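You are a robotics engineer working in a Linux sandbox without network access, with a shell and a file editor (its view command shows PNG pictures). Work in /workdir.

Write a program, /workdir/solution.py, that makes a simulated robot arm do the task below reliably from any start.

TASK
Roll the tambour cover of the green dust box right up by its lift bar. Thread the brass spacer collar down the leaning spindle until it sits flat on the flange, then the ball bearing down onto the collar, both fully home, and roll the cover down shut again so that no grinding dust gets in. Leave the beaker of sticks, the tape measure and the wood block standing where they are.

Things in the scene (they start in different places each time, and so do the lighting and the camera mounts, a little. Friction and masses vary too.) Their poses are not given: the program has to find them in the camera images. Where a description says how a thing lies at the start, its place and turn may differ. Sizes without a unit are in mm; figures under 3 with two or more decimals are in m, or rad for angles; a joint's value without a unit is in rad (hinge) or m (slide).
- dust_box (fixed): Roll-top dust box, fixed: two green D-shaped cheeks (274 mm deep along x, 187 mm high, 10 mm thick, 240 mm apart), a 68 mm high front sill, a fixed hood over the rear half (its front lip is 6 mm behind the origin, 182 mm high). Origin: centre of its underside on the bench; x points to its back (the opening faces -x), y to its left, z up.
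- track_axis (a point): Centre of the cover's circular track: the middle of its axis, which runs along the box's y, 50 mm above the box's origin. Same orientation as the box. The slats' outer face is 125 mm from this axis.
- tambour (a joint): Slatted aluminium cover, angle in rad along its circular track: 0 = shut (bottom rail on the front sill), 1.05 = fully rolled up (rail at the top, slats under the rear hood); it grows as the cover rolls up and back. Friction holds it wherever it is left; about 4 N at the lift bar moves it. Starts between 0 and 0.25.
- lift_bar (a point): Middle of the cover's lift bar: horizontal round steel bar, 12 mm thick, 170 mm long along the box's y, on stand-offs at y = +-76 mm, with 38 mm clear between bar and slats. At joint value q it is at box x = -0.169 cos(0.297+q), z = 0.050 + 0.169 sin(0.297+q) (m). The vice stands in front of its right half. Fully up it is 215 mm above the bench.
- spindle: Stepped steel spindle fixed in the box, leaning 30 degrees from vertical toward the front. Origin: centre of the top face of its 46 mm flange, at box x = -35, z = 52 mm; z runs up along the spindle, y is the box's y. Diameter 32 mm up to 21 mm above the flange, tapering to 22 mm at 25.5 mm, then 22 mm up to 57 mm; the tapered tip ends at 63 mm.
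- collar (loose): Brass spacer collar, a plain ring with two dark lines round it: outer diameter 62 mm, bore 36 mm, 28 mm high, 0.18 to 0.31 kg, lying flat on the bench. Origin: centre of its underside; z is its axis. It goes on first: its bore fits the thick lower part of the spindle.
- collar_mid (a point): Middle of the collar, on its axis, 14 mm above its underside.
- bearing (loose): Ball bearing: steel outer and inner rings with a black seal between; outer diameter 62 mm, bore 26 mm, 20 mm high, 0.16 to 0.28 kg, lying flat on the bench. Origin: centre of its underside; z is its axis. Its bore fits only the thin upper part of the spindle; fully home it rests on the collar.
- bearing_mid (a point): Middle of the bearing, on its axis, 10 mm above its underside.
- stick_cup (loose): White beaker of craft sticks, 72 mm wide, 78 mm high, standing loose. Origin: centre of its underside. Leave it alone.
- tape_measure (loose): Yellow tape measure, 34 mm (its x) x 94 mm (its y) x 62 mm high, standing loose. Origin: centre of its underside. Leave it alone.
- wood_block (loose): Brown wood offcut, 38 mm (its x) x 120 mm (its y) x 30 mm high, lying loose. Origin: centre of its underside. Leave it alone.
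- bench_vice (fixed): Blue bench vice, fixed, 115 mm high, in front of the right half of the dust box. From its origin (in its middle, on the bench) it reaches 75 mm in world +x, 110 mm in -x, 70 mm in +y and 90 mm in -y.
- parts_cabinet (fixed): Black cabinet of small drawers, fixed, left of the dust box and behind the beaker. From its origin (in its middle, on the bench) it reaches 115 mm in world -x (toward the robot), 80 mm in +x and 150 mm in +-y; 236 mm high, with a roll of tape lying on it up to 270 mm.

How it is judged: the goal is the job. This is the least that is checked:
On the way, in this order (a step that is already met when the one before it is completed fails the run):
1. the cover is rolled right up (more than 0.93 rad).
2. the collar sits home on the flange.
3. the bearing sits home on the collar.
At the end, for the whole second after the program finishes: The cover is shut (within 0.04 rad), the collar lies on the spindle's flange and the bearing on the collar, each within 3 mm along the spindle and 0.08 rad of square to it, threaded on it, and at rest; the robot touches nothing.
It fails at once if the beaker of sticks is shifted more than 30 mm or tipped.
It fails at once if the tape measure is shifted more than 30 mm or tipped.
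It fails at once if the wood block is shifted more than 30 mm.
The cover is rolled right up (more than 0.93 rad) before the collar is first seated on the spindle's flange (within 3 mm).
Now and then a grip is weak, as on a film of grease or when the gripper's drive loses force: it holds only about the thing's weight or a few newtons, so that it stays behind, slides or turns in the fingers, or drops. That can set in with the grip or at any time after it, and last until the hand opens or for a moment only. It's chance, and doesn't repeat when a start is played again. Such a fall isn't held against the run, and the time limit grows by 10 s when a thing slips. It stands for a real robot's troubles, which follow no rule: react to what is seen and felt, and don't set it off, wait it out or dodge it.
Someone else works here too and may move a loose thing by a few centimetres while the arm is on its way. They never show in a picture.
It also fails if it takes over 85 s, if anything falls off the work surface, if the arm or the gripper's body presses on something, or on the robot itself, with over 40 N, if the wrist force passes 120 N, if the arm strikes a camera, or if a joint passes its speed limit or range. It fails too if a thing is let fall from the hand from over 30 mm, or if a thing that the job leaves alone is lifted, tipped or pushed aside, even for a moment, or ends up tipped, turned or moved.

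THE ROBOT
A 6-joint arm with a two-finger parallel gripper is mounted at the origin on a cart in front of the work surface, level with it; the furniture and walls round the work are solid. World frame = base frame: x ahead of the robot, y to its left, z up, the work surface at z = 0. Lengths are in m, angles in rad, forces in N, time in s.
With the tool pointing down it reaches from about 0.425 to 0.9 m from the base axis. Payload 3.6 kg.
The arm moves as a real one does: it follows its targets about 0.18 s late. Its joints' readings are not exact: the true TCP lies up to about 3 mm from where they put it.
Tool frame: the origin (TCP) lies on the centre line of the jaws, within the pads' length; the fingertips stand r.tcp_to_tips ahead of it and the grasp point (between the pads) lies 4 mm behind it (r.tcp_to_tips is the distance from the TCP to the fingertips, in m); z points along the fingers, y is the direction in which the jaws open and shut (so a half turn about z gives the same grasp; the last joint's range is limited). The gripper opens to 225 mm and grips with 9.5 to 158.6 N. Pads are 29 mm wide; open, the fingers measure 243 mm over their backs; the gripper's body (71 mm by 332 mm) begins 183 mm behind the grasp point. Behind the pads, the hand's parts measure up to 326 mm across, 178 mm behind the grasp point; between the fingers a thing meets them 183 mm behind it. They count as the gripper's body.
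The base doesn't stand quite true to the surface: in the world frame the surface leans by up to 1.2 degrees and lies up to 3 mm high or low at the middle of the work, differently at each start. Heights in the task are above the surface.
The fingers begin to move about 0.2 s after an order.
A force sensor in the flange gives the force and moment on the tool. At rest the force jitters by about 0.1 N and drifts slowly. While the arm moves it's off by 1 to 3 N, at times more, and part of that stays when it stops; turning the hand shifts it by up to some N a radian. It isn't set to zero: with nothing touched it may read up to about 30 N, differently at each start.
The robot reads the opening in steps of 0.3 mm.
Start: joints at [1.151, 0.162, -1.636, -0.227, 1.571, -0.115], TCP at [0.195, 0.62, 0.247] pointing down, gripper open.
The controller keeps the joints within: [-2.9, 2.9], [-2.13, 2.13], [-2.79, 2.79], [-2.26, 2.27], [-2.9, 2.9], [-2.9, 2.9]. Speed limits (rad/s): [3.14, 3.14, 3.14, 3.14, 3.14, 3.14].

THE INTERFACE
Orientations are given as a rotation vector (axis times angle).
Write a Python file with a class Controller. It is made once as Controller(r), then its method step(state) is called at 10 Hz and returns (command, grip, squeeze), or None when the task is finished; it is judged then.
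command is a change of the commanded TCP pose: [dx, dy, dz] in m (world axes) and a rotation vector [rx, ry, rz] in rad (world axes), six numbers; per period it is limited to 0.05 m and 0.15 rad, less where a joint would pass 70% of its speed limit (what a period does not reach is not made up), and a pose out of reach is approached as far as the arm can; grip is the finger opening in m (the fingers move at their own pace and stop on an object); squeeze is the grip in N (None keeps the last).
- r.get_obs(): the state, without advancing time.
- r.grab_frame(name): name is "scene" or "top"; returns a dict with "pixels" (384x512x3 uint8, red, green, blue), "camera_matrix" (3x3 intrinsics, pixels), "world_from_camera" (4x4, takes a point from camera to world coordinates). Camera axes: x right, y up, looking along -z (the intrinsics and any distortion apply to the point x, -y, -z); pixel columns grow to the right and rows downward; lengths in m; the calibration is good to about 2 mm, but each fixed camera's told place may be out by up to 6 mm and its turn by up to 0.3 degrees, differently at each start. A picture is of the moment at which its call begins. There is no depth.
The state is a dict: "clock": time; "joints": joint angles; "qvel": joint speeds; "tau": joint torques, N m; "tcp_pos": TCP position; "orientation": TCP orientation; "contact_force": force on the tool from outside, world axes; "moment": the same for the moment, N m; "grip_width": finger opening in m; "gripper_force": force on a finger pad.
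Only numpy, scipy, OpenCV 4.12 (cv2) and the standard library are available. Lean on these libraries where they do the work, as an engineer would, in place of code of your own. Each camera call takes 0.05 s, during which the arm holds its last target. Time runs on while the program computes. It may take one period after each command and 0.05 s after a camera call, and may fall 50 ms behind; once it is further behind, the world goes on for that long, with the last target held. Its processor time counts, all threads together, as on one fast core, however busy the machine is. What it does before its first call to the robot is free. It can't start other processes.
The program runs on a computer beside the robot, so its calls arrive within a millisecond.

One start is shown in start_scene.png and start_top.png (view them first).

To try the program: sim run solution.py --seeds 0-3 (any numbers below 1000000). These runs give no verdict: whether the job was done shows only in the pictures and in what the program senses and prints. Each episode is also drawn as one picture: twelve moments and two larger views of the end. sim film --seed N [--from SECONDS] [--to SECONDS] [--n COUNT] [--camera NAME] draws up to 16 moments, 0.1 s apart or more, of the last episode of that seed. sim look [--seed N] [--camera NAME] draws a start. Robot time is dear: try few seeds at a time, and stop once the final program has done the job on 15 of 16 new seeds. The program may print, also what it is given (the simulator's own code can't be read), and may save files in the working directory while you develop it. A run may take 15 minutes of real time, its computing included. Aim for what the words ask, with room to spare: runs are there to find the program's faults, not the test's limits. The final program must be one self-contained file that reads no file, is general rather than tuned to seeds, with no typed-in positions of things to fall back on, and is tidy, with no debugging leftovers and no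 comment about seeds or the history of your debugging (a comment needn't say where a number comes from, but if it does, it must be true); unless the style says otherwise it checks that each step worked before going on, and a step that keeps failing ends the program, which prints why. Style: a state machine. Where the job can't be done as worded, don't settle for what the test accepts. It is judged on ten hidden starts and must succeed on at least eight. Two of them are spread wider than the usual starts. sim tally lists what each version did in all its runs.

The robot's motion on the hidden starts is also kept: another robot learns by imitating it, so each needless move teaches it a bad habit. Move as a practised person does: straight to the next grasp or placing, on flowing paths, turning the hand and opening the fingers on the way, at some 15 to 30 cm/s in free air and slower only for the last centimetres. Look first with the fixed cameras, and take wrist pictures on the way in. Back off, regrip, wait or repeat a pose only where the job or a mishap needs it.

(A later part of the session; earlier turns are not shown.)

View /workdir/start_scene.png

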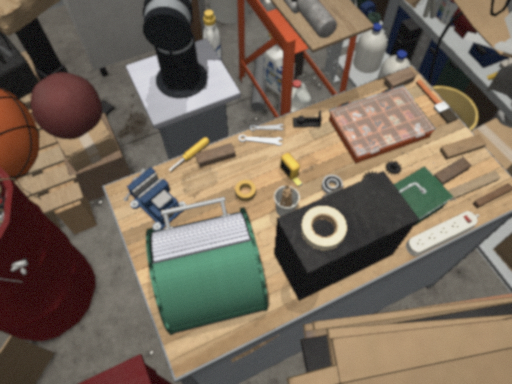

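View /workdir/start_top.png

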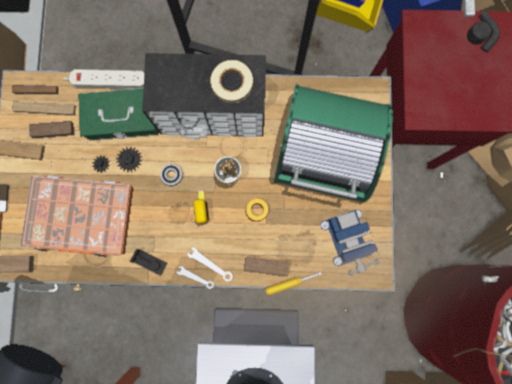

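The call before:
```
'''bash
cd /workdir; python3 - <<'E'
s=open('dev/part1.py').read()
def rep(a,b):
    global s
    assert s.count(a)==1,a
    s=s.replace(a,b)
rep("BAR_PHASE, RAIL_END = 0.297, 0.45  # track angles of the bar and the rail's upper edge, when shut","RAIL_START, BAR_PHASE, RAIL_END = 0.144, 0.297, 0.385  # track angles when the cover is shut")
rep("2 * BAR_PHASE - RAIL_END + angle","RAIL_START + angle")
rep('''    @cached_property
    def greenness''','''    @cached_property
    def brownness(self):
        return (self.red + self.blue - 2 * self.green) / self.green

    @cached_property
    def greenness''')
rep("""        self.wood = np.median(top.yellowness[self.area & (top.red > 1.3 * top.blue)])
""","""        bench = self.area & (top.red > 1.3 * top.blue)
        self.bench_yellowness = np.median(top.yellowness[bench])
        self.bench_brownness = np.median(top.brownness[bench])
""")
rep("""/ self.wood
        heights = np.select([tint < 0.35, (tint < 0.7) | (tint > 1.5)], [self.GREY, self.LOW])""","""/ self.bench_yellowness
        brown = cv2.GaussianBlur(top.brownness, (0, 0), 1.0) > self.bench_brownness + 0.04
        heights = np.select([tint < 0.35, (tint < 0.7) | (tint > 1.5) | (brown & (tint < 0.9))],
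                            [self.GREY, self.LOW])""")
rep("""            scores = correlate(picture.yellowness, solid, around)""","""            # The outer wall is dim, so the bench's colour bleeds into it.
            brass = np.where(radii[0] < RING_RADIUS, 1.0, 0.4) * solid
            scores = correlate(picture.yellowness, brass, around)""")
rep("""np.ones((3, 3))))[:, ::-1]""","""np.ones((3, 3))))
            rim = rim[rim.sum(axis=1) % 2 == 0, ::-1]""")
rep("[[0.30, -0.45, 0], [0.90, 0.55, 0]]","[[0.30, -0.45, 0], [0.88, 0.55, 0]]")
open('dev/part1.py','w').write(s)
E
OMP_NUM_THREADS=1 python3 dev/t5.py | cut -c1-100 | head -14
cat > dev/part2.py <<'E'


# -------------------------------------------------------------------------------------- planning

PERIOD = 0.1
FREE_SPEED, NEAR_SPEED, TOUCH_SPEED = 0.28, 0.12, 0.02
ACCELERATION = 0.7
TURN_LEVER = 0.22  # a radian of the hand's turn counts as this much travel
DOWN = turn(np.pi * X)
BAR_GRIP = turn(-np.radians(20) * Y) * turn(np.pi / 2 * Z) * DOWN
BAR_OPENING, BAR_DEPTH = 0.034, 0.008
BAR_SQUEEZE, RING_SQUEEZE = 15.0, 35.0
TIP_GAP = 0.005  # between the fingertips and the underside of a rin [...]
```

```text
fk/ik 3.43527182521397e-05 2.886579864025407e-15 5.367672863358296e-16
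0 q 0.19 0.98 [624.2 265.5] 0.61 [-6.3  3.8] 0.97 [513.  157.1] 0.89 [-2.4  1.6] 7302 [23.8  7.3 45.
1 q 0.07 0.97 [480.1 162. ] 0.92 [ 0.2 -0.2] 0.96 [518.8 270.1] 0.93 [-0.9  0.5] 7116 [27.1  8.6 44.
2 q 0.13 0.98 [540.5 133.1] 0.92 [-2.2 -0.3] 0.96 [526.2 234.8] 0.93 [-1.7 -0.3] 7216 [29.3  9.5 45.
3 q 0.02 0.96 [615.1 174.8] 0.81 [-1.6  0. ] 0.98 [502.1  43.5] 0.93 [0.1 0.3] 7666 [25.7  7.9 45.1 
4 q 0.14 0.98 [523. 218.] 0.92 [-3.8  0.5] 0.97 [483.4 110.2] 0.92 [-3.4  0.1] 7378 [26.2  8.4 45.8 
5 q 0.02 0.97 [472.7 246.7] 0.64 [-3.4  2.1] 0.97 [577.6 106.6] 0.93 [-2.7  0.5] 7564 [23.3  8.2 40.
6 q 0.24 0.98 [450.5  16.5] 0.92 [-1.9  1.1] 0.97 [523.4 144.1] 0.93 [-2.   1.4] 7060 [28.6 10.  52.
7 q 0.07 0.98 [421.5 -90. ] 0.93 [-1.4  1.2] 0.97 [488.3 228. ] 0.90 [-0.9  2. ] 7192 [29.6  9.7 52.
8 q 0.20 0.97 [501.  162.9] 0.92 [-1.3 -0.8] 0.97 [569.2  73.2] 0.94 [-1.4 -0.4] 8044 [29.3  9.9 50.
9 q 0.18 0.98 [478.6 113.4] 0.91 [-1.9  0.5] 0.97 [485.4 217.2] 0.93 [-3.1  1.5] 7056 [28.2  9.4 52.
10 q 0.12 0.97 [497.3 239.6] 0.94 [-0.9  0.4] 0.97 [426.7   2.9] 0.91 [-0.7  0.7] 7078 [29.8 10.2 51
11 q 0.03 0.97 [656.1 119.6] 0.41 [-66.4 -36. ] 0.96 [455.7 -69.3] 0.88 [-1.2  0.3] 6728 [29.1  8.5 
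12 q 0.08 0.98 [453.6  88.5] 0.92 [-0.8 -0.9] 0.97 [607.8 190.6] 0.86 [-0.3 -1. ] 7040 [29.5 10.5 55
seed 8: ran (33.19 s, 0.09 s of it while the program computed)
  peaks: {'wrist_N': 44.27, 'joint_speed': 0.41}; upsets: ['collar was moved 16 mm at 9.2 s']
    Done: the collar and the bearing are home and the cover is shut.
seed 8 drawn, picture: /workdir/pics/film_26_8.png
1 run

0.00 reach_bar  [ 200.2  608.0  245.4] err [-5.3 11.8  0.6] F [ 0.0  0.0  0.0] w 224.9 g 0 cpu 281 q 0.028/0.195
0.29 reach_bar  [ 208.1  590.4  244.5] err [-13.2  29.4   1.6] F [-0.4  1.0 -0.8] w 224.9 g 0 cpu 0 q 0.028/0.195
0.39 reach_bar  [ 213.4  578.6  243.8] err [-17.0  35.7   1.9] F [-0.6  1.4  0.5] w 224.9 g 0 cpu 0 q 0.029/0.195
0.49 reach_bar  [ 223.5  556.2  242.7] err [-20.9  45.4   2.6] F [ 0.6 -1.6  0.9] w 216.6 g 0 cpu 2 q 0.032/0.195
0.59 reach_bar  [ 234.6  531.6  241.4] err [-25.6  56.3   3.4] F [-0.4  0.6 -0.4] w 203.6 g 0 cpu 0 q 0.035/0.195
0.69 reach_bar  [ 246.1  506.1  240.0] err [-28.9  64.0   4.0] F [ 0.2  0.5  0.9] w 190.3 g 0 cpu 1 q 0.040/0.195
0.79 reach_bar  [ 257.6  480.6  238.7] err [-30.2  67.7   4.4] F [ 0.6 -0.1 -1.2] w 176.7 g 0 cpu 2 q 0.045/0.195
0.89 reach_bar  [ 269.1  455.1  237.3] err [-30.6  69.2   4.7] F [ 0.8 -0.4 -0.0] w 163.2 g 0 cpu 0 q 0.052/0.195
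0.99 reach_bar  [ 280.6  429.6  236.0] err [-30.6  69.7   4.9] F [-0.3 -1.4  0.4] w 149.9 g 0 cpu 1 q 0.058/0.195
1.09 reach_bar  [ 292.0  404.1  234.7] err [-30.6  69.9   4.9] F [-0.9  0.9  0.3] w 136.3 g 0 cpu 0 q 0.065/0.195
1.19 reach_bar  [ 303.5  378.6  233.3] err [-30.5  69.9   5.0] F [ 1.3  0.5 -0.1] w 122.7 g 0 cpu 0 q 0.073/0.195
1.29 reach_bar  [ 315.0  353.1  232.0] err [-30.5  70.0   5.0] F [ 0.4 -0.7  0.3] w 109.1 g 0 cpu 1 q 0.080/0.195
1.39 reach_bar  [ 326.5  327.6  230.6] err [-30.4  70.0   5.0] F [-1.0 -1.0 -0.6] w 95.8 g 0 cpu 59 q 0.090/0.195
1.54 reach_bar  [ 342.4  288.9  228.5] err [-31.2  75.5   5.6] F [-0.8  1.5 -0.0] w 75.6 g 0 cpu 1 q 0.101/0.195
1.64 reach_bar  [ 353.9  263.4  227.1] err [-32.7  79.5   6.0] F [-0.5  1.1 -0.3] w 62.0 g 0 cpu 10 q 0.110/0.195
1.79 reach_bar  [ 371.2  225.2  225.1] err [-32.9  78.4   6.0] F [ 1.1 -1.1  0.2] w 41.8 g 0 cpu 1 q 0.124/0.195
1.89 reach_bar  [ 382.7  199.7  223.8] err [-34.2  80.3   5.8] F [-0.8  1.4  0.4] w 34.9 g 0 cpu 19 q 0.134/0.195
2.04 reach_bar  [ 399.5  161.8  221.4] err [-32.8  78.1   6.2] F [ 0.2 -1.2 -0.8] w 34.1 g 0 cpu 0 q 0.152/0.195
2.14 reach_bar  [ 411.0  136.3  220.1] err [-32.8  78.7   6.7] F [ 0.1  0.2 -0.2] w 34.1 g 0 cpu 43 q 0.165/0.195
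2.29 reach_bar  [ 428.2   98.1  218.1] err [-32.5  76.6   6.0] F [ 1.1 -1.0  0.8] w 34.1 g 0 cpu 0 q 0.184/0.195
2.39 reach_bar  [ 439.7   72.6  216.8] err [-33.5  78.3   5.7] F [ 0.2  1.8 -0.6] w 34.1 g 0 cpu 28 q 0.198/0.195
2.54 reach_bar  [ 456.2   34.6  214.5] err [-32.4  76.8   5.9] F [-0.0 -1.4 -0.5] w 34.1 g 0 cpu 0 q 0.222/0.195
2.64 reach_bar  [ 467.7    9.1  213.1] err [-32.9  78.6   7.9] F [-1.0 -0.1 -0.4] w 34.1 g 0 cpu 71 q 0.245/0.195
2.79 reach_bar  [485.1 -29.5 210.4] err [-32.3  77.2  10.1] F [ 0.2 -1.5  0.7] w 34.1 g 0 cpu 2 q 0.280/0.195
2.89 reach_bar  [496.6 -55.0 209.1] err [-33.2  78.9  10.1] F [-0.6  1.6  0.8] w 34.1 g 0 cpu 32 q 0.300/0.195
3.04 reach_bar  [514.1 -92.8 205.1] err [-33.3  76.5  11.2] F [-1.2 -1.6  0.4] w 34.1 g 0 cpu 0 q 0.334/0.195
3.14 reach_bar  [ 526.1 -113.4  195.8] err [-34.9  73.3  18.4] F [ 0.3  2.0  0.9] w 34.1 g 0 cpu 32 q 0.356/0.195
3.29 reach_bar  [ 539.0 -125.9  172.1] err [-32.9  47.3  34.2] F [ 0.9 -0.7 -1.5] w 34.1 g 0 cpu 0 q 0.378/0.195
3.39 reach_bar  [ 544.9 -126.7  155.8] err [-27.8  28.2  44.0] F [ 0.9 -1.8  0.8] w 34.1 g 0 cpu 36 q 0.391/0.195
3.54 reach_bar  [ 549.7 -127.6  142.3] err [-14.4   7.2  41.8] F [ 1.7 -2.2 -1.3] w 34.1 g 0 cpu 1 q 0.396/0.195
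3.64 reach_bar  [ 552.4 -128.0  134.8] err [-10.4   2.4  35.6] F [ 1.7 -1.7  0.4] w 34.1 g 0 cpu 38 q 0.367/0.195
3.79 reach_bar  [ 556.6 -128.6  123.7] err [-7.9 -0.3 28.6] F [ 2.7 -1.0 -0.5] w 34.1 g 0 cpu 0 q 0.317/0.195
3.89 reach_bar  [ 557.6 -128.7  120.8] err [-5.8 -1.5 23.5] F [ 2.4 -1.0  0.2] w 34.1 g 0 cpu 41 q 0.292/0.195
4.04 grip_bar   [ 557.6 -128.7  120.8] err [-1.8 -3.4 11.7] F [ 1.7  0.4 -0.4] w 34.1 g 0 cpu 1 q 0.250/0.195
4.14 grip_bar   [ 557.6 -128.7  120.8] err [-0.5 -3.2  6.7] F [ 1.7 -1.0 -0.8] w 34.1 g 0 cpu 0 q 0.229/0.195
4.24 grip_bar   [ 557.6 -128.7  120.8] err [-0.1 -2.4  3.6] F [ 1.3 -1.6 -0.9] w 34.1 g 0 cpu 0 q 0.214/0.195
4.34 grip_bar   [ 557.6 -128.7  120.8] err [ 0.1 -1.2  2.1] F [ 2.3 -0.8 -1.0] w 25.8 g 0 cpu 0 q 0.207/0.195
4.44 grip_bar   [ 558.3 -128.8  121.0] err [-0.3 -0.4  1.3] F [21.7 -6.1 -8.2] w 12.7 g 7 cpu 1 q 0.204/0.195
4.54 grip_bar   [ 558.2 -128.8  121.0] err [-0.1 -0.2  1.1] F [-6.1 -2.0  6.0] w 11.4 g 15 cpu 0 q 0.204/0.195
4.64 roll_cover [ 559.6 -129.0  124.2] err [-1.5  0.1 -2.3] F [-8.2 -3.2  7.1] w 11.4 g 15 cpu 0 q 0.202/0.195
4.74 roll_cover [ 562.9 -129.4  130.4] err [-4.9  0.6 -8.4] F [-7.6 -4.4  6.1] w 11.4 g 15 cpu 0 q 0.202/0.195
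4.84 roll_cover [ 568.9 -130.2  138.9] err [-11.6   1.5 -17.8] F [  6.0 -12.2  -3.3] w 11.4 g 15 cpu 0 q 0.196/0.195
4.94 roll_cover [ 577.7 -131.4  149.8] err [-19.9   2.7 -27.6] F [  3.2 -11.6  -7.0] w 11.4 g 15 cpu 0 q 0.203/0.195
5.04 roll_cover [ 587.2 -132.6  161.3] err [-26.3   3.6 -34.1] F [-22.4  -5.3   8.0] w 11.4 g 15 cpu 1 q 0.238/0.195
5.14 roll_cover [ 597.5 -134.0  172.1] err [-31.2   4.3 -37.3] F [-38.8  -0.8  18.7] w 13.3 g 15 cpu 0 q 0.293/0.195
5.24 roll_cover [ 609.3 -135.5  181.2] err [-33.4   5.1 -35.5] F [-6.9 -0.2  0.8] w 11.1 g 15 cpu 0 q 0.380/0.195
5.34 roll_cover [ 621.7 -137.2  189.4] err [-34.8   5.5 -32.2] F [-12.6  -4.3   5.6] w 11.1 g 15 cpu 0 q 0.476/0.195
5.44 roll_cover [ 635.2 -139.0  195.8] err [-37.1   5.9 -28.6] F [  3.8  -8.2 -10.6] w 11.1 g 15 cpu 0 q 0.566/0.195
5.54 roll_cover [ 647.4 -140.6  199.7] err [-37.8   6.3 -22.7] F [ 11.4 -10.1 -24.9] w 11.1 g 15 cpu 1 q 0.656/0.195
5.64 roll_cover [ 654.8 -141.6  201.7] err [-32.4   5.4 -16.3] F [  3.0  -7.6 -12.1] w 11.4 g 15 cpu 0 q 0.749/0.195
5.74 roll_cover [ 659.1 -142.1  203.0] err [-23.7   4.2 -10.5] F [-1.2 -5.6 -2.5] w 11.4 g 15 cpu 0 q 0.838/0.195
5.84 roll_cover [ 661.8 -142.5  203.7] err [-16.0   3.2  -6.7] F [-2.4 -4.3  2.1] w 11.4 g 15 cpu 0 q 0.906/0.195
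5.94 roll_cover [ 663.7 -142.7  204.3] err [-11.0   2.7  -4.8] F [-2.6 -3.6  2.7] w 11.4 g 15 cpu 0 q 0.950/0.195
6.04 roll_cover [ 665.6 -143.0  204.8] err [-8.2  2.4 -3.5] F [-1.6 -3.6 -1.7] w 11.4 g 15 cpu 0 q 0.981/0.195
6.14 roll_cover [ 667.6 -143.3  205.1] err [-6.9  2.2 -2.7] F [ 0.1 -3.0 -4.8] w 11.4 g 15 cpu 1 q 1.001/0.195
6.24 roll_cover [ 669.6 -143.5  205.3] err [-6.3  2.1 -2.1] F [ 0.4 -1.9 -6.5] w 11.4 g 15 cpu 0 q 1.018/0.195
6.34 roll_cover [ 671.6 -143.8  205.5] err [-5.9  2.0 -1.5] F [ 1.7 -0.3 -8.4] w 11.4 g 15 cpu 0 q 1.032/0.195
6.44 roll_cover [ 673.6 -144.0  205.5] err [-5.7  2.0 -1.0] F [ 1.3 -0.6 -9.2] w 11.4 g 15 cpu 1 q 1.046/0.195
6.54 roll_cover [ 669.1 -143.5  204.7] err [ 0.2  1.1 -0.0] F [-35.0   8.9  13.6] w 12.2 g 15 cpu 0 q 1.055/1.055
6.64 reach_ring [ 667.9 -143.3  208.1] err [ 3.1  0.7 -2.4] F [-10.9   3.1   8.2] w 15.5 g 15 cpu 50 q 1.070/1.055
6.79 reach_ring [ 658.2 -142.7  225.6] err [ 12.7   0.0 -19.3] F [ 22.4  -6.1 -10.7] w 18.6 g 0 cpu 39 q 1.071/1.055
6.94 reach_ring [ 647.8 -134.6  244.8] err [ 22.0  -7.5 -36.7] F [13.3 -3.8 -5.7] w 32.4 g 0 cpu 12 q 1.067/1.055
7.09 reach_ring [ 634.7 -110.0  248.5] err [ 26.2 -29.3 -28.9] F [ 1.0  1.2 -0.5] w 34.1 g 0 cpu 18 q 1.031/1.055
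7.24 reach_ring [622.8 -86.1 249.6] err [ 27.9 -48.8 -13.0] F [-0.8 -3.8  1.9] w 34.1 g 0 cpu 15 q 0.999/1.055
7.39 reach_ring [610.6 -61.8 250.8] err [ 28.0 -54.3  -6.2] F [-1.7 -0.5 -0.3] w 34.1 g 0 cpu 17 q 0.945/1.055
7.54 reach_ring [598.5 -37.4 251.9] err [ 28.0 -55.4  -4.8] F [ 1.0  2.0  1.3] w 34.1 g 0 cpu 35 q 0.887/1.055
7.69 reach_ring [585.7 -13.2 253.0] err [ 28.6 -55.4  -4.5] F [-0.4  0.3 -0.1] w 34.1 g 0 cpu 35 q 0.830/1.055
7.84 reach_ring [ 573.3   11.6  253.2] err [ 28.6 -55.3  -4.0] F [-1.6  1.8 -0.2] w 34.1 g 0 cpu 44 q 0.773/1.055
7.99 reach_ring [ 560.8   36.7  254.6] err [ 29.0 -56.2  -4.2] F [ 0.5  0.5  0.3] w 34.1 g 0 cpu 38 q 0.721/1.055
8.14 reach_ring [ 548.0   62.4  256.0] err [ 29.5 -57.5  -4.7] F [-1.2  0.2 -0.4] w 34.1 g 0 cpu 50 q 0.673/1.055
8.29 reach_ring [ 534.9   88.5  257.2] err [ 30.1 -59.0  -4.7] F [ 0.5 -0.1  0.3] w 36.8 g 0 cpu 51 q 0.627/1.055
8.44 reach_ring [ 521.5  115.3  258.7] err [ 30.9 -62.2  -4.8] F [ 0.3  1.5 -0.7] w 55.1 g 0 cpu 43 q 0.586/1.055
8.59 reach_ring [ 507.5  143.3  253.9] err [ 32.0 -65.2   1.3] F [-0.1  1.1  0.7] w 75.3 g 0 cpu 51 q 0.546/1.055
8.74 reach_ring [ 499.1  159.8  231.7] err [ 27.1 -55.1  24.4] F [-0.4  1.3  0.8] w 95.6 g 0 cpu 54 q 0.508/1.055
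8.89 reach_ring [ 497.7  162.4  191.9] err [ 15.7 -31.0  61.1] F [ 0.4  1.4 -4.0] w 101.7 g 0 cpu 46 q 0.463/1.055
9.04 reach_ring [ 497.6  162.4  149.7] err [  8.1 -11.8  92.2] F [ 0.1  1.5  5.2] w 101.9 g 0 cpu 46 q 0.415/1.055
9.19 reach_ring [ 497.4  162.4  107.6] err [  5.4  -4.2 100.9] F [-1.4  0.7  1.3] w 101.9 g 0 cpu 18 q 0.321/1.055
9.34 reach_ring [ 497.3  162.4   69.8] err [ 5.2 -2.1 98.1] F [ 0.3 -0.6 -1.1] w 101.9 g 0 cpu 21 q 0.198/1.055
9.49 reach_ring [ 497.2  162.4   47.0] err [ 5.5 -1.6 79.0] F [-1.4  1.1 -2.0] w 101.9 g 0 cpu 58 q 0.057/1.055
9.64 reach_ring [ 497.2  162.4   34.2] err [ 4.6 -1.8 52.9] F [-0.3 -1.5 -3.8] w 101.9 g 0 cpu 47 q -0.094/1.055
9.79 reach_ring [ 497.2  162.3   23.7] err [ 4.2 -1.9 36.6] F [ 1.1 -1.0 -2.8] w 101.9 g 0 cpu 17 q -0.203/1.055
9.94 reach_ring [ 497.1  162.3   13.2] err [ 4.6 -1.8 31.1] F [ 1.4 -0.9 -2.3] w 101.9 g 0 cpu 18 q -0.270/1.055
10.09 reach_ring [ 497.1  162.3    8.8] err [ 4.6 -1.3 23.4] F [ 0.9 -0.3 -1.7] w 101.9 g 0 cpu 55 q -0.323/1.055
10.24 grip_ring  [ 497.1  162.3    8.8] err [ 3.4 -1.0 11.6] F [ 1.5 -0.4 -2.9] w 101.9 g 0 cpu 0 q -0.372/1.055
10.34 grip_ring  [ 497.1  162.3    8.8] err [ 2.2 -0.5  5.9] F [ 1.3 -0.7 -3.7] w 101.9 g 0 cpu 0 q -0.395/1.055
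10.44 grip_ring  [ 497.1  162.3    8.8] err [ 1.2 -0.1  2.8] F [ 0.7 -0.7 -3.1] w 101.9 g 0 cpu 0 q -0.407/1.055
10.54 grip_ring  [ 497.1  162.3    8.8] err [ 0.8  0.1  1.5] F [ 0.6 -0.2 -2.7] w 93.6 g 0 cpu 1 q -0.412/1.055
10.64 grip_ring  [ 497.1  162.3    8.8] err [ 0.6  0.4  1.1] F [ 1.0  0.1 -1.5] w 80.9 g 0 cpu 0 q -0.414/1.055
10.74 grip_ring  [ 497.1  162.3    8.8] err [ 0.4  0.4  0.9] F [ 0.9 -0.2 -1.8] w 67.3 g 0 cpu 0 q -0.415/1.055
10.84 grip_ring  [ 497.1  162.3    8.8] err [ 0.4  0.4  0.8] F [-0.4 -1.0  0.7] w 62.0 g 35 cpu 0 q -0.415/1.055
10.94 carry      [ 497.1  162.3   13.8] err [ 0.5  0.6 -4.0] F [-0.3 -1.1  0.8] w 62.0 g 35 cpu 43 [-204.5  280.2   63.0] [-206.1  280.9   59.3]
11.09 carry      [ 497.2  162.5   31.0] err [  0.4   0.5 -21.2] F [-0.4 -1.0  1.4] w 62.0 g 35 cpu 10 [-195.9  280.3   78.0] [-206.1  280.9   59.3]
11.24 carry      [ 497.3  162.5   65.2] err [ -2.9  -0.1 -54.9] F [ 2.1 -0.3 -7.5] w 62.0 g 35 cpu 6 [-178.9  280.2  107.6] [-208.5  279.9   61.3]
11.39 carry      [ 497.4  162.5  107.2] err [ -6.3  -0.7 -84.8] F [  0.6  -1.7 -10.1] w 62.0 g 35 cpu 4 [-157.9  280.2  144.0] [-205.3  278.9   73.3]
11.54 carry      [ 498.9  157.7  146.0] err [ -6.6   4.3 -95.1] F [ 2.1 -1.0 -7.9] w 62.0 g 35 cpu 8 [-136.7  275.5  176.5] [-190.1  279.2   97.4]
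11.69 carry      [ 505.4  136.1  167.8] err [-11.6  26.0 -78.8] F [ 1.3 -1.9 -7.5] w 62.0 g 35 cpu 7 [-117.5  255.0  190.5] [-170.0  279.6  129.7]
11.84 carry      [ 516.7   98.0  174.4] err [-21.5  62.5 -47.2] F [ 1.2  2.9 -3.3] w 62.0 g 35 cpu 8 [-99.4 218.7 187.8] [-149.6  278.2  161.9]
11.99 carry      [ 528.6   57.9  177.8] err [-27.6  87.3 -23.6] F [ 5.6  6.8 -2.4] w 62.0 g 35 cpu 8 [-82.0 180.4 181.9] [-129.2  263.8  181.4]
12.14 carry      [ 540.5   17.7  181.3] err [-28.1  95.5 -13.1] F [-1.1  4.2 -4.2] w 62.0 g 35 cpu 9 [-64.7 142.2 176.1] [-108.2  233.6  185.4]
12.29 carry      [552.4 -22.4 184.7] err [-28.0  97.0 -11.6] F [ 0.7  3.0 -3.6] w 62.0 g 35 cpu 10 [-47.3 104.0 170.3] [-90.2 196.9 180.9]
12.44 carry      [564.3 -62.5 188.2] err [-27.7  95.7 -11.5] F [ 0.7  1.1 -7.3] w 62.0 g 35 cpu 9 [-29.9  65.7 164.6] [-72.4 157.4 174.9]
12.59 carry      [ 576.0 -101.3  191.0] err [-26.3  94.5  -7.4] F [ 0.5  1.9 -6.1] w 62.0 g 35 cpu 33 [-13.1  28.9 158.9] [-52.0 119.6 171.8]
12.74 carry      [ 590.0 -126.4  180.9] err [-28.1  79.7   6.1] F [-0.2  2.0 -7.7] w 62.0 g 35 cpu 38 [ -2.8   6.1 141.7] [-34.6  81.8 166.1]
12.89 carry      [ 604.5 -134.5  159.3] err [-30.1  49.7  29.7] F [-0.1 -0.9 -6.7] w 62.0 g 35 cpu 3 [ -0.0   0.0 115.3] [-17.8  45.5 159.3]
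13.04 carry      [ 613.5 -135.7  143.5] err [-25.7  22.6  39.1] F [-1.5 -3.0 -7.3] w 62.0 g 35 cpu 37 [  0.0   0.1  97.0] [ -5.7  19.2 145.2]
13.19 carry      [ 622.3 -137.0  127.8] err [-21.3  10.0  38.0] F [-0.6 -2.1 -8.4] w 62.0 g 35 cpu 9 [ 0.0 -0.0 79.0] [ -0.8   7.1 123.2]
13.34 carry      [ 628.0 -137.8  117.8] err [-19.0   7.0  29.3] F [ 0.5  0.3 -7.3] w 62.0 g 35 cpu 8 [ 0.0 -0.0 67.4] [ -2.7   4.4 102.7]
13.49 carry      [ 628.2 -137.8  117.4] err [-13.2   4.6  12.1] F [ 0.0 -1.5 -8.8] w 62.0 g 35 cpu 13 [ 0.0 -0.0 67.0] [-6.0  2.8 84.3]
13.64 thread     [ 629.2 -137.9  115.7] err [-7.7  3.7  3.0] F [ 0.6  0.4 -1.0] w 62.0 g 35 cpu 0 [ 0.0 -0.0 65.0] [-5.7  2.7 71.7]
13.74 thread     [ 630.2 -138.1  113.9] err [-5.3  2.9  3.3] F [-0.7 -0.2  0.3] w 62.0 g 35 cpu 0 [ 0.0 -0.0 63.0] [-3.3  2.3 68.7]
13.84 thread     [ 631.2 -138.2  112.2] err [-3.8  2.5  4.3] F [ 0.2  0.8  0.9] w 62.0 g 35 cpu 0 [ 0.0 -0.0 61.0] [-1.4  2.0 66.8]
13.94 thread     [ 632.2 -138.3  110.5] err [-3.2  1.6  4.7] F [-0.2  0.3  0.4] w 62.0 g 35 cpu 1 [ 0.0 -0.0 59.0] [-0.6  1.2 64.8]
14.04 thread     [ 633.1 -138.5  108.7] err [-2.8  1.3  4.9] F [-0.5  0.6  0.2] w 62.0 g 35 cpu 0 [ 0.0 -0.0 57.0] [-0.1  0.9 62.8]
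< truncated lines 134-174 >
... 3.5 -1.6 33.2] F [-0.9 -1.2 -3.7] w 101.9 g 0 cpu 24 [-129.3  201.5   27.6] [-109.6  200.3   54.7]
19.19 reach_ring [ 569.2   73.2   10.6] err [ 3.5 -1.5 29.0] F [-0.6 -0.7 -2.4] w 101.9 g 0 cpu 25 [-134.1  201.5   19.3] [-116.5  200.4   42.8]
19.34 reach_ring [ 569.2   73.2    8.9] err [ 2.1 -0.7 17.5] F [ 0.8 -1.2 -2.6] w 101.9 g 0 cpu 23 [-134.9  201.6   17.9] [-124.3  201.1   32.1]
19.49 grip_ring  [ 569.2   73.2    8.9] err [ 0.8 -0.0  6.5] F [-0.2  0.2 -4.5] w 101.9 g 0 cpu 1 [-134.9  201.6   17.9] [-131.0  201.6   23.2]
19.59 grip_ring  [ 569.2   73.2    8.9] err [ 0.4  0.1  2.9] F [-0.2 -0.2 -4.1] w 101.9 g 0 cpu 0 [-134.9  201.6   17.9] [-133.2  201.7   20.2]
19.69 grip_ring  [ 569.2   73.2    8.9] err [ 0.3  0.2  1.4] F [-0.6 -0.1 -3.1] w 101.9 g 0 cpu 0 [-134.9  201.6   17.9] [-134.0  201.8   19.0]
19.79 grip_ring  [ 569.2   73.2    8.9] err [ 0.3  0.3  0.9] F [-0.5 -0.6 -3.2] w 93.6 g 0 cpu 0 [-134.9  201.6   17.9] [-134.2  201.9   18.5]
19.89 grip_ring  [ 569.2   73.2    8.9] err [ 0.3  0.3  0.8] F [-0.6 -0.3 -3.0] w 80.9 g 0 cpu 0 [-134.9  201.6   17.9] [-134.3  201.9   18.4]
19.99 grip_ring  [ 569.2   73.2    8.9] err [ 0.3  0.3  0.7] F [-0.5 -0.2 -3.1] w 67.3 g 0 cpu 0 [-134.9  201.6   17.9] [-134.4  201.9   18.4]
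20.09 grip_ring  [ 569.2   73.2    8.9] err [ 0.2  0.4  0.6] F [-0.6 -0.9 -2.2] w 62.0 g 35 cpu 0 [-134.9  201.6   17.9] [-134.5  202.0   18.3]
20.19 carry      [ 569.2   73.2   14.9] err [ 0.2  0.4 -5.3] F [-0.4 -1.0 -2.2] w 62.0 g 35 cpu 16 [-131.9  201.5   23.0] [-134.4  202.0   18.3]
20.34 carry      [ 569.3   73.2   31.2] err [  0.1   0.4 -21.6] F [-0.6 -0.9 -2.2] w 62.0 g 35 cpu 8 [-123.8  201.5   37.2] [-134.5  202.0   18.3]
20.49 carry      [ 569.5   73.3   65.3] err [ -3.5   0.3 -55.0] F [-0.2  0.2 -7.4] w 62.0 g 35 cpu 8 [-106.7  201.5   66.7] [-137.0  201.5   20.5]
20.64 carry      [ 569.7   73.3  107.2] err [ -5.2   0.2 -83.5] F [ 0.3 -0.7 -9.3] w 62.0 g 35 cpu 5 [-85.8 201.5 103.0] [-131.6  201.3   32.9]
20.79 carry      [ 569.9   73.4  149.2] err [ -4.0   0.2 -96.7] F [ -0.1  -1.8 -10.3] w 62.0 g 35 cpu 6 [-64.8 201.5 139.3] [-116.1  201.5   57.1]
20.94 carry      [ 570.2   71.0  188.4] err [ -3.1   2.6 -97.7] F [ 1.2 -0.9 -7.9] w 62.0 g 35 cpu 8 [-44.7 199.1 173.0] [-96.0 201.5  89.6]
21.09 carry      [ 571.6   53.8  209.7] err [ -3.5  19.7 -77.9] F [-0.3 -0.1 -7.6] w 62.0 g 35 cpu 7 [-30.5 182.2 189.3] [-74.8 201.5 124.8]
21.24 carry      [ 574.1   19.0  212.2] err [ -5.4  54.0 -41.4] F [ 2.5  1.9 -3.9] w 62.0 g 35 cpu 6 [-22.1 148.0 187.5] [-54.8 201.1 158.4]
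21.39 carry      [576.4 -11.7 208.5] err [ -5.7  73.8 -10.4] F [ 2.3  3.9 -1.9] w 62.0 g 35 cpu 6 [-17.6 117.8 180.7] [-38.1 190.6 180.2]
21.54 carry      [578.4 -40.1 205.0] err [-3.9 74.1  3.7] F [-0.8  2.6 -2.6] w 62.0 g 35 cpu 9 [-13.5  89.9 174.5] [-25.5 163.2 185.2]
21.69 carry      [580.3 -66.5 201.7] err [-3.4 68.3  5.6] F [-1.0  2.3 -6.3] w 62.0 g 35 cpu 9 [ -9.6  64.0 168.8] [-19.5 131.5 180.4]
21.84 carry      [582.2 -91.6 198.6] err [-3.0 63.7  5.2] F [-1.2  1.7 -6.8] w 62.0 g 35 cpu 11 [ -5.9  39.4 163.5] [-15.1 102.4 174.0]
21.99 carry      [ 585.8 -113.9  192.3] err [-3.9 58.8 11.8] F [-1.0  0.5 -6.0] w 62.0 g 35 cpu 11 [ -2.7  17.8 154.6] [ -8.6  75.8 170.9]
22.14 carry      [ 594.4 -129.4  177.3] err [-10.1  48.7  24.0] F [-0.5  0.1 -7.8] w 62.0 g 35 cpu 8 [ -0.5   3.6 136.3] [ -4.2  50.7 165.6]
22.29 carry      [ 606.5 -134.7  155.9] err [-18.4  31.1  39.5] F [-2.8 -1.9 -6.0] w 62.0 g 35 cpu 7 [ -0.0  -0.0 111.4] [ -0.6  28.5 157.0]
22.44 carry      [ 615.4 -135.9  140.3] err [-20.1  15.2  42.7] F [-2.1 -1.6 -6.6] w 62.0 g 35 cpu 9 [-0.0 -0.0 93.4] [   1.8   12.4  141.5]
22.59 carry      [ 624.1 -137.1  124.8] err [-18.8   7.9  39.9] F [-1.4 -1.1 -8.9] w 62.0 g 35 cpu 7 [-0.0 -0.0 75.6] [   2.6    5.4  120.1]
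22.74 carry      [ 628.4 -137.7  117.3] err [-15.4   5.4  29.1] F [-1.2 -2.4 -7.3] w 62.0 g 35 cpu 7 [-0.0 -0.0 67.0] [   0.6    3.3  100.3]
22.89 thread     [ 629.3 -137.8  115.6] err [-11.1   3.9  12.9] F [ 0.1  0.2 -1.5] w 62.0 g 35 cpu 0 [-0.0 -0.0 65.0] [-3.7  2.4 82.0]
22.99 thread     [ 630.3 -138.0  113.8] err [-8.0  3.5  7.5] F [ 0.6  0.8 -2.0] w 62.0 g 35 cpu 0 [-0.0 -0.0 63.0] [-3.7  2.5 73.7]
23.09 thread     [ 631.3 -138.1  112.1] err [-5.5  3.1  5.5] F [ 0.0  0.3 -0.1] w 62.0 g 35 cpu 0 [-0.0 -0.0 61.0] [-2.3  2.4 68.7]
23.19 thread     [ 632.3 -138.2  110.4] err [-3.8  2.5  5.3] F [ 0.2  0.5  0.3] w 62.0 g 35 cpu 0 [-0.0 -0.0 59.0] [-0.9  2.1 65.6]
23.29 thread     [ 633.3 -138.4  108.6] err [-3.2  1.7  5.1] F [ 0.1  0.6  0.1] w 62.0 g 35 cpu 0 [-0.0 -0.0 57.0] [-0.4  1.3 63.1]
23.39 thread     [ 634.3 -138.5  106.9] err [-2.8  1.3  5.1] F [ 0.3  0.2  0.3] w 62.0 g 35 cpu 0 [-0.0 -0.0 55.0] [-0.0  0.9 60.9]
23.49 thread     [ 635.3 -138.6  105.2] err [-2.4  1.0  5.5] F [ 1.0 -0.1  2.5] w 62.0 g 35 cpu 0 [  0.0   0.0  53.0] [  0.6   0.7  59.0]
23.59 thread     [ 636.4 -138.8  103.5] err [-2.0  0.7  5.9] F [ 2.9 -0.7  3.8] w 62.0 g 35 cpu 0 [ 0.1 -0.0 51.0] [  1.3   0.4  57.2]
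23.69 thread     [ 637.5 -138.9  101.8] err [-2.1  0.7  5.9] F [ 4.1 -0.4  4.0] w 62.0 g 35 cpu 0 [ 0.3 -0.0 49.0] [  1.4   0.4  55.2]
23.79 thread     [ 638.7 -139.1  100.2] err [-2.1  0.7  5.8] F [ 5.8 -0.3  4.9] w 62.0 g 35 cpu 0 [  0.5   0.0  47.0] [  1.5   0.4  53.2]
23.89 thread     [ 639.8 -139.3   98.6] err [-2.3  0.7  5.7] F [ 5.2 -1.2  4.9] w 62.0 g 35 cpu 0 [ 0.8 -0.0 45.0] [  1.6   0.4  51.1]
23.99 thread     [ 641.0 -139.4   97.0] err [-2.4  0.8  5.5] F [ 4.8 -1.1  4.9] w 62.0 g 35 cpu 1 [ 1.0 -0.0 43.0] [  1.6   0.5  49.1]
24.09 thread     [ 642.2 -139.6   95.3] err [-2.5  0.8  5.4] F [ 5.2 -0.8  5.0] w 62.0 g 35 cpu 0 [ 1.2 -0.0 41.0] [  1.7   0.5  47.0]
24.19 thread     [ 643.3 -139.7   93.7] err [-2.6  0.8  5.2] F [ 4.8 -0.6  4.6] w 62.0 g 35 cpu 0 [ 1.4 -0.0 39.0] [  1.7   0.4  44.9]
24.29 thread     [ 644.5 -139.9   92.1] err [-2.7  0.8  5.1] F [ 5.3 -0.4  4.6] w 62.0 g 35 cpu 1 [ 1.6 -0.0 37.0] [  1.8   0.4  42.9]
24.39 thread     [ 645.6 -140.0   90.4] err [-2.8  0.7  4.9] F [ 4.0 -0.4  4.4] w 62.0 g 35 cpu 0 [ 1.8 -0.0 35.0] [  1.7   0.4  40.8]
24.49 thread     [ 646.8 -140.2   88.8] err [-2.9  0.7  4.8] F [ 4.3 -0.2  4.3] w 62.0 g 35 cpu 1 [ 2.0 -0.0 33.0] [  1.7   0.3  38.7]
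24.59 thread     [ 647.9 -140.3   87.1] err [-3.0  0.7  4.7] F [ 3.7 -0.3  3.1] w 62.0 g 35 cpu 1 [  2.1   0.0  31.0] [  1.8   0.3  36.6]
24.69 thread     [ 648.9 -140.5   85.4] err [-3.0  0.7  4.6] F [ 2.9 -0.4  2.5] w 62.0 g 35 cpu 0 [ 2.2 -0.0 29.0] [  1.8   0.3  34.5]
24.79 thread     [ 649.9 -140.6   83.7] err [-3.0  0.7  4.5] F [ 1.5 -0.5  1.8] w 62.0 g 35 cpu 0 [ 2.2 -0.0 27.0] [  1.8   0.3  32.5]
24.89 thread     [ 650.9 -140.8   82.0] err [-3.0  0.8  4.5] F [ 1.8 -0.0  1.5] w 62.0 g 35 cpu 0 [ 2.2 -0.0 25.0] [  1.8   0.4  30.5]
24.99 release    [ 649.1 -140.5   85.3] err [-0.0  0.3 -0.0] F [-19.1   5.0  23.4] w 62.0 g 35 cpu 0 [ 2.2 -0.0 28.8] [  2.2   0.3  28.8]
25.09 release    [ 649.1 -140.5   85.3] err [ 1.6 -0.3  0.8] F [-25.9   5.6  32.0] w 62.0 g 35 cpu 0 [ 2.2 -0.0 28.8] [ 4.1 -0.1 28.8]
25.19 release    [ 649.1 -140.5   85.3] err [ 1.6 -0.3  0.8] F [-25.0   5.2  30.6] w 62.0 g 35 cpu 0 [ 2.2 -0.0 28.8] [ 4.1 -0.1 28.8]
25.29 reach_bar  [ 646.8 -140.2   89.1] err [ 3.8 -0.6 -3.0] F [ 18.0  -3.6 -17.7] w 70.6 g 0 cpu 2 q 0.398/1.055
25.39 reach_bar  [ 641.8 -139.5   97.6] err [  8.3  -1.0 -12.5] F [  8.6  -1.7 -11.5] w 78.7 g 0 cpu 0 q 0.383/1.055
25.49 reach_bar  [ 632.9 -138.3  112.6] err [ 17.1  -2.2 -24.6] F [ 1.5  0.1 -1.0] w 79.8 g 0 cpu 0 q 0.413/1.055
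25.59 reach_bar  [ 620.5 -136.6  133.7] err [ 26.4  -2.7 -38.7] F [-0.5  0.5 -1.2] w 80.1 g 0 cpu 0 q 0.452/1.055
25.69 reach_bar  [ 606.7 -134.7  157.1] err [ 33.5  -3.8 -50.3] F [-0.0 -0.3  0.5] w 80.1 g 0 cpu 0 q 0.493/1.055
25.79 reach_bar  [ 596.5 -133.4  175.7] err [ 34.1  -4.3 -51.5] F [-0.4 -0.7  0.9] w 80.1 g 0 cpu 0 q 0.540/1.055
25.89 reach_bar  [ 591.4 -132.6  189.2] err [ 27.9  -3.6 -43.9] F [-1.1  0.8  1.0] w 80.1 g 0 cpu 0 q 0.580/1.055
25.99 reach_bar  [ 590.8 -132.5  198.0] err [ 17.7  -2.3 -32.6] F [-0.5  0.7  1.3] w 80.1 g 0 cpu 2 q 0.607/1.055
26.09 reach_bar  [ 594.4 -133.0  203.3] err [  4.1   0.2 -24.1] F [-1.7  0.2 -0.2] w 80.1 g 0 cpu 1 q 0.610/1.055
26.19 reach_bar  [ 599.4 -133.7  208.4] err [ -6.8   2.5 -20.3] F [-0.1 -0.6 -0.3] w 80.1 g 0 cpu 2 q 0.614/1.055
26.29 reach_bar  [ 604.5 -134.3  213.7] err [-11.8   3.3 -18.0] F [ 0.1 -1.4 -0.3] w 80.1 g 0 cpu 1 q 0.639/1.055
26.39 reach_bar  [ 609.6 -135.0  218.9] err [-14.0   2.9 -17.5] F [ 1.0 -0.5  0.1] w 80.1 g 0 cpu 0 q 0.669/1.055
26.49 reach_bar  [ 614.7 -135.6  224.2] err [-15.0   1.9 -17.3] F [ 0.6  0.4 -0.2] w 80.1 g 0 cpu 0 q 0.703/1.055
26.59 reach_bar  [ 619.9 -136.3  229.5] err [-14.9   2.5 -17.1] F [-0.5 -0.3 -0.9] w 71.7 g 0 cpu 1 q 0.740/1.055
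26.69 reach_bar  [ 625.0 -137.0  234.7] err [-15.0   2.5 -17.2] F [ 0.3 -0.5  1.2] w 58.7 g 0 cpu 1 q 0.775/1.055
26.79 reach_bar  [ 630.1 -137.6  240.0] err [-15.1   2.4 -17.2] F [-0.4 -0.6 -0.1] w 45.4 g 0 cpu 0 q 0.809/1.055
26.89 reach_bar  [ 635.2 -138.3  245.3] err [-15.2   2.4 -16.9] F [ 0.0 -1.5 -0.2] w 35.7 g 0 cpu 0 q 0.844/1.055
26.99 reach_bar  [ 640.4 -139.0  250.3] err [-15.0   2.3 -15.0] F [ 0.5 -0.8  0.6] w 34.3 g 0 cpu 0 q 0.880/1.055
27.09 reach_bar  [ 645.2 -139.6  252.9] err [-14.6   2.2 -10.0] F [ 0.8 -2.3  1.2] w 34.1 g 0 cpu 0 q 0.916/1.055
27.19 reach_bar  [ 649.5 -140.2  252.0] err [-13.7   2.1  -3.2] F [ 0.6 -0.2  0.3] w 34.1 g 0 cpu 0 q 0.948/1.055
27.29 reach_bar  [ 653.5 -140.7  247.2] err [-12.7   2.0   5.5] F [ 0.8  0.5 -0.8] w 34.1 g 0 cpu 0 q 0.975/1.055
27.39 reach_bar  [ 657.3 -141.2  237.2] err [-11.9   1.9  16.6] F [ 1.2 -0.1  0.9] w 34.1 g 0 cpu 1 q 0.996/1.055
27.49 reach_bar  [ 660.7 -141.7  227.9] err [-11.8   2.1  22.6] F [ 1.5  0.4  4.3] w 34.1 g 0 cpu 1 q 1.008/1.055
27.59 reach_bar  [ 663.3 -142.1  220.3] err [-11.1   2.2  22.6] F [-0.3 -0.8 -0.2] w 34.1 g 0 cpu 2 q 1.014/1.055
27.69 reach_bar  [ 666.0 -142.4  212.8] err [-7.0  0.8 25.0] F [ 1.0 -0.1  1.1] w 34.1 g 0 cpu 10 q 1.040/1.055
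27.79 reach_bar  [ 668.6 -142.8  205.7] err [-5.0  0.3 24.8] F [ 1.7  0.4  1.1] w 34.1 g 0 cpu 0 q 1.054/1.055
27.89 reach_bar  [ 669.4 -142.9  203.3] err [-3.7  0.4 17.6] F [-0.1 -0.7  1.0] w 34.1 g 0 cpu 0 q 1.055/1.055
27.99 grip_bar   [ 669.4 -142.9  203.3] err [-1.8  0.4  9.2] F [ 0.6 -0.9 -0.3] w 34.1 g 0 cpu 0 q 1.055/1.055
28.09 grip_bar   [ 669.4 -142.9  203.3] err [-0.6  0.4  3.9] F [ 0.9 -1.2 -0.1] w 34.1 g 0 cpu 0 q 1.056/1.055
28.19 grip_bar   [ 669.4 -142.9  203.3] err [ 0.0  0.3  1.8] F [ 1.2 -0.9  0.5] w 34.1 g 0 cpu 1 q 1.057/1.055
28.29 grip_bar   [ 669.4 -142.9  203.3] err [ 0.2  0.3  1.1] F [ 1.1 -0.8  0.2] w 25.8 g 0 cpu 0 q 1.057/1.055
28.39 grip_bar   [ 668.5 -142.8  203.0] err [ 0.9  0.1  1.0] F [-37.6   8.3  12.0] w 13.0 g 16 cpu 0 q 1.055/1.055
28.49 grip_bar   [ 667.8 -142.7  202.7] err [ 0.9 -0.1  0.4] F [-26.6   5.1  17.7] w 11.4 g 15 cpu 0 q 1.050/1.055
28.59 roll_cover [ 664.2 -142.2  202.8] err [ 4.5 -0.5  0.3] F [-23.2   4.3  19.8] w 11.4 g 15 cpu 1 q 1.050/1.055
28.69 roll_cover [ 657.3 -141.3  201.9] err [11.3 -1.4  1.1] F [-17.6   2.2  23.6] w 11.4 g 15 cpu 1 q 1.050/1.055
28.79 roll_cover [ 647.2 -140.0  199.2] err [20.5 -2.5  3.6] F [ 0.8 -7.0 17.2] w 11.4 g 15 cpu 0 q 1.044/1.055
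28.89 roll_cover [ 634.3 -138.3  194.2] err [28.5 -3.5  7.4] F [  2.7 -10.9  13.7] w 11.4 g 15 cpu 0 q 1.014/1.055
28.99 roll_cover [ 620.9 -136.5  187.6] err [33.5 -4.0 11.4] F [ 2.4 -8.3 11.7] w 11.4 g 15 cpu 0 q 0.962/1.055
29.09 roll_cover [ 608.3 -134.9  179.7] err [34.8 -4.3 15.0] F [ 3.7 -3.8  6.0] w 11.4 g 15 cpu 0 q 0.889/1.055
29.19 roll_cover [ 596.5 -133.4  170.6] err [33.7 -4.1 17.8] F [ 3.3 -3.0  3.5] w 11.1 g 15 cpu 1 q 0.804/1.055
29.29 roll_cover [ 585.6 -131.9  160.4] err [31.9 -3.6 20.6] F [ 3.4 -3.8  2.5] w 11.1 g 15 cpu 0 q 0.715/1.055
29.39 roll_cover [ 575.6 -130.6  149.3] err [29.8 -3.1 23.3] F [ 2.3 -4.4  2.7] w 11.1 g 15 cpu 0 q 0.627/1.055
29.49 roll_cover [ 566.6 -129.5  137.4] err [27.3 -2.5 25.9] F [ 3.7 -3.4  0.7] w 11.1 g 15 cpu 0 q 0.538/1.055
29.59 roll_cover [ 559.5 -128.6  124.1] err [23.7 -1.9 30.3] F [ 27.0  -8.3 -23.4] w 11.4 g 15 cpu 1 q 0.456/1.055
29.69 roll_cover [ 553.9 -127.9  111.4] err [20.3 -1.5 33.1] F [ 19.0  -6.6 -11.5] w 11.4 g 15 cpu 0 q 0.377/1.055
29.79 roll_cover [ 550.5 -127.4  103.9] err [16.1 -1.0 29.5] F [-2.6 -0.0  6.9] w 11.4 g 15 cpu 0 q 0.297/1.055
29.89 roll_cover [ 548.5 -127.2   99.3] err [10.8 -0.3 21.4] F [-5.0 -0.4  6.0] w 11.4 g 15 cpu 0 q 0.210/1.055
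29.99 roll_cover [ 547.5 -127.1   96.5] err [  6.8   0.3  14.4] F [ 0.6 -1.6  1.8] w 11.1 g 15 cpu 0 q 0.145/1.055
30.09 roll_cover [ 547.0 -127.0   94.6] err [  4.5   0.6  10.1] F [ 4.8 -1.6  0.9] w 11.1 g 15 cpu 0 q 0.104/1.055
30.19 roll_cover [ 546.4 -126.9   92.6] err [ 3.1  0.8  7.7] F [ 4.4 -1.9  1.4] w 11.1 g 15 cpu 0 q 0.076/1.055
30.29 roll_cover [ 545.9 -126.9   90.7] err [ 2.4  0.9  6.5] F [ 2.5 -1.4  2.1] w 11.1 g 15 cpu 0 q 0.056/1.055
30.39 roll_cover [ 545.3 -126.8   88.8] err [ 2.1  0.9  6.0] F [ 3.8  0.3  2.2] w 11.1 g 15 cpu 0 q 0.041/1.055
30.49 roll_cover [ 544.8 -126.7   86.9] err [ 1.9  0.9  5.8] F [ 3.8  2.0  1.6] w 11.1 g 15 cpu 0 q 0.028/1.055
30.59 roll_cover [ 544.3 -126.7   84.9] err [ 1.8  0.9  5.7] F [ 4.3  3.0  1.8] w 11.1 g 15 cpu 0 q 0.015/1.055
30.69 roll_cover [ 543.9 -126.6   83.0] err [ 1.6  0.9  5.6] F [ 4.9  4.1  1.2] w 11.1 g 15 cpu 1 q 0.002/1.055
30.79 roll_cover [ 545.0 -126.8   87.2] err [ 0.2  1.0 -0.0] F [-6.3  7.1 16.5] w 11.1 g 15 cpu 0 q -0.007/-0.007
30.89 roll_cover [ 545.0 -126.8   87.2] err [ 0.4  0.7 -0.6] F [-8.6  5.8 20.0] w 10.8 g 14 cpu 0 q -0.009/-0.007
30.99 roll_cover [ 545.0 -126.8   87.2] err [ 0.4  0.7 -0.6] F [-7.7  5.8 18.4] w 10.8 g 14 cpu 0 q -0.009/-0.007
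31.09 leave      [ 543.6 -126.6   91.2] err [ 0.3  1.1 -6.6] F [ 0.9 -0.3  1.2] w 19.4 g 0 cpu 2 [-89.5   0.0  86.9] [-92.5   1.2  81.1]
31.19 leave      [ 540.2 -126.1  100.6] err [  2.5   1.1 -16.5] F [ 1.7 -0.6 -0.3] w 31.0 g 0 cpu 0 [-87.7   0.0  96.8] [-93.8   1.5  81.3]
31.29 leave      [ 534.3 -125.3  117.1] err [  6.9   0.6 -30.4] F [ 2.0 -1.3 -0.7] w 33.5 g 0 cpu 1 [-84.7   0.0 114.1] [-94.0   1.6  84.3]
31.39 leave      [ 527.1 -124.3  137.6] err [ 11.9  -0.3 -43.7] F [ 2.7 -1.0 -1.7] w 34.1 g 0 cpu 0 [-80.9   0.0 135.5] [-92.3   1.4  91.6]
31.49 leave      [ 521.8 -123.5  152.4] err [ 13.2  -1.0 -46.1] F [ 3.2 -0.7 -3.0] w 34.1 g 0 cpu 1 [-78.2   0.0 151.0] [-89.5   0.8 104.3]
31.59 leave      [ 519.3 -123.2  159.6] err [ 10.3  -1.2 -36.8] F [ 3.9 -0.2  1.3] w 34.1 g 0 cpu 2 [-76.8   0.0 158.5] [-86.1   0.2 121.3]
31.69 leave      [ 518.2 -123.0  162.5] err [  5.9  -1.2 -23.8] F [ 0.5  0.2  1.8] w 34.1 g 0 cpu 0 [-76.3   0.0 161.6] [-82.9  -0.4 137.9]
31.79 leave      [ 518.2 -123.0  162.5] err [  1.8  -0.9 -12.5] F [ 1.4 -0.2  1.7] w 34.1 g 0 cpu 15 [-76.3   0.0 161.6] [-80.9  -0.6 149.7]

real	4m57.726s
user	0m0.054s
sys	0m0.021s
```

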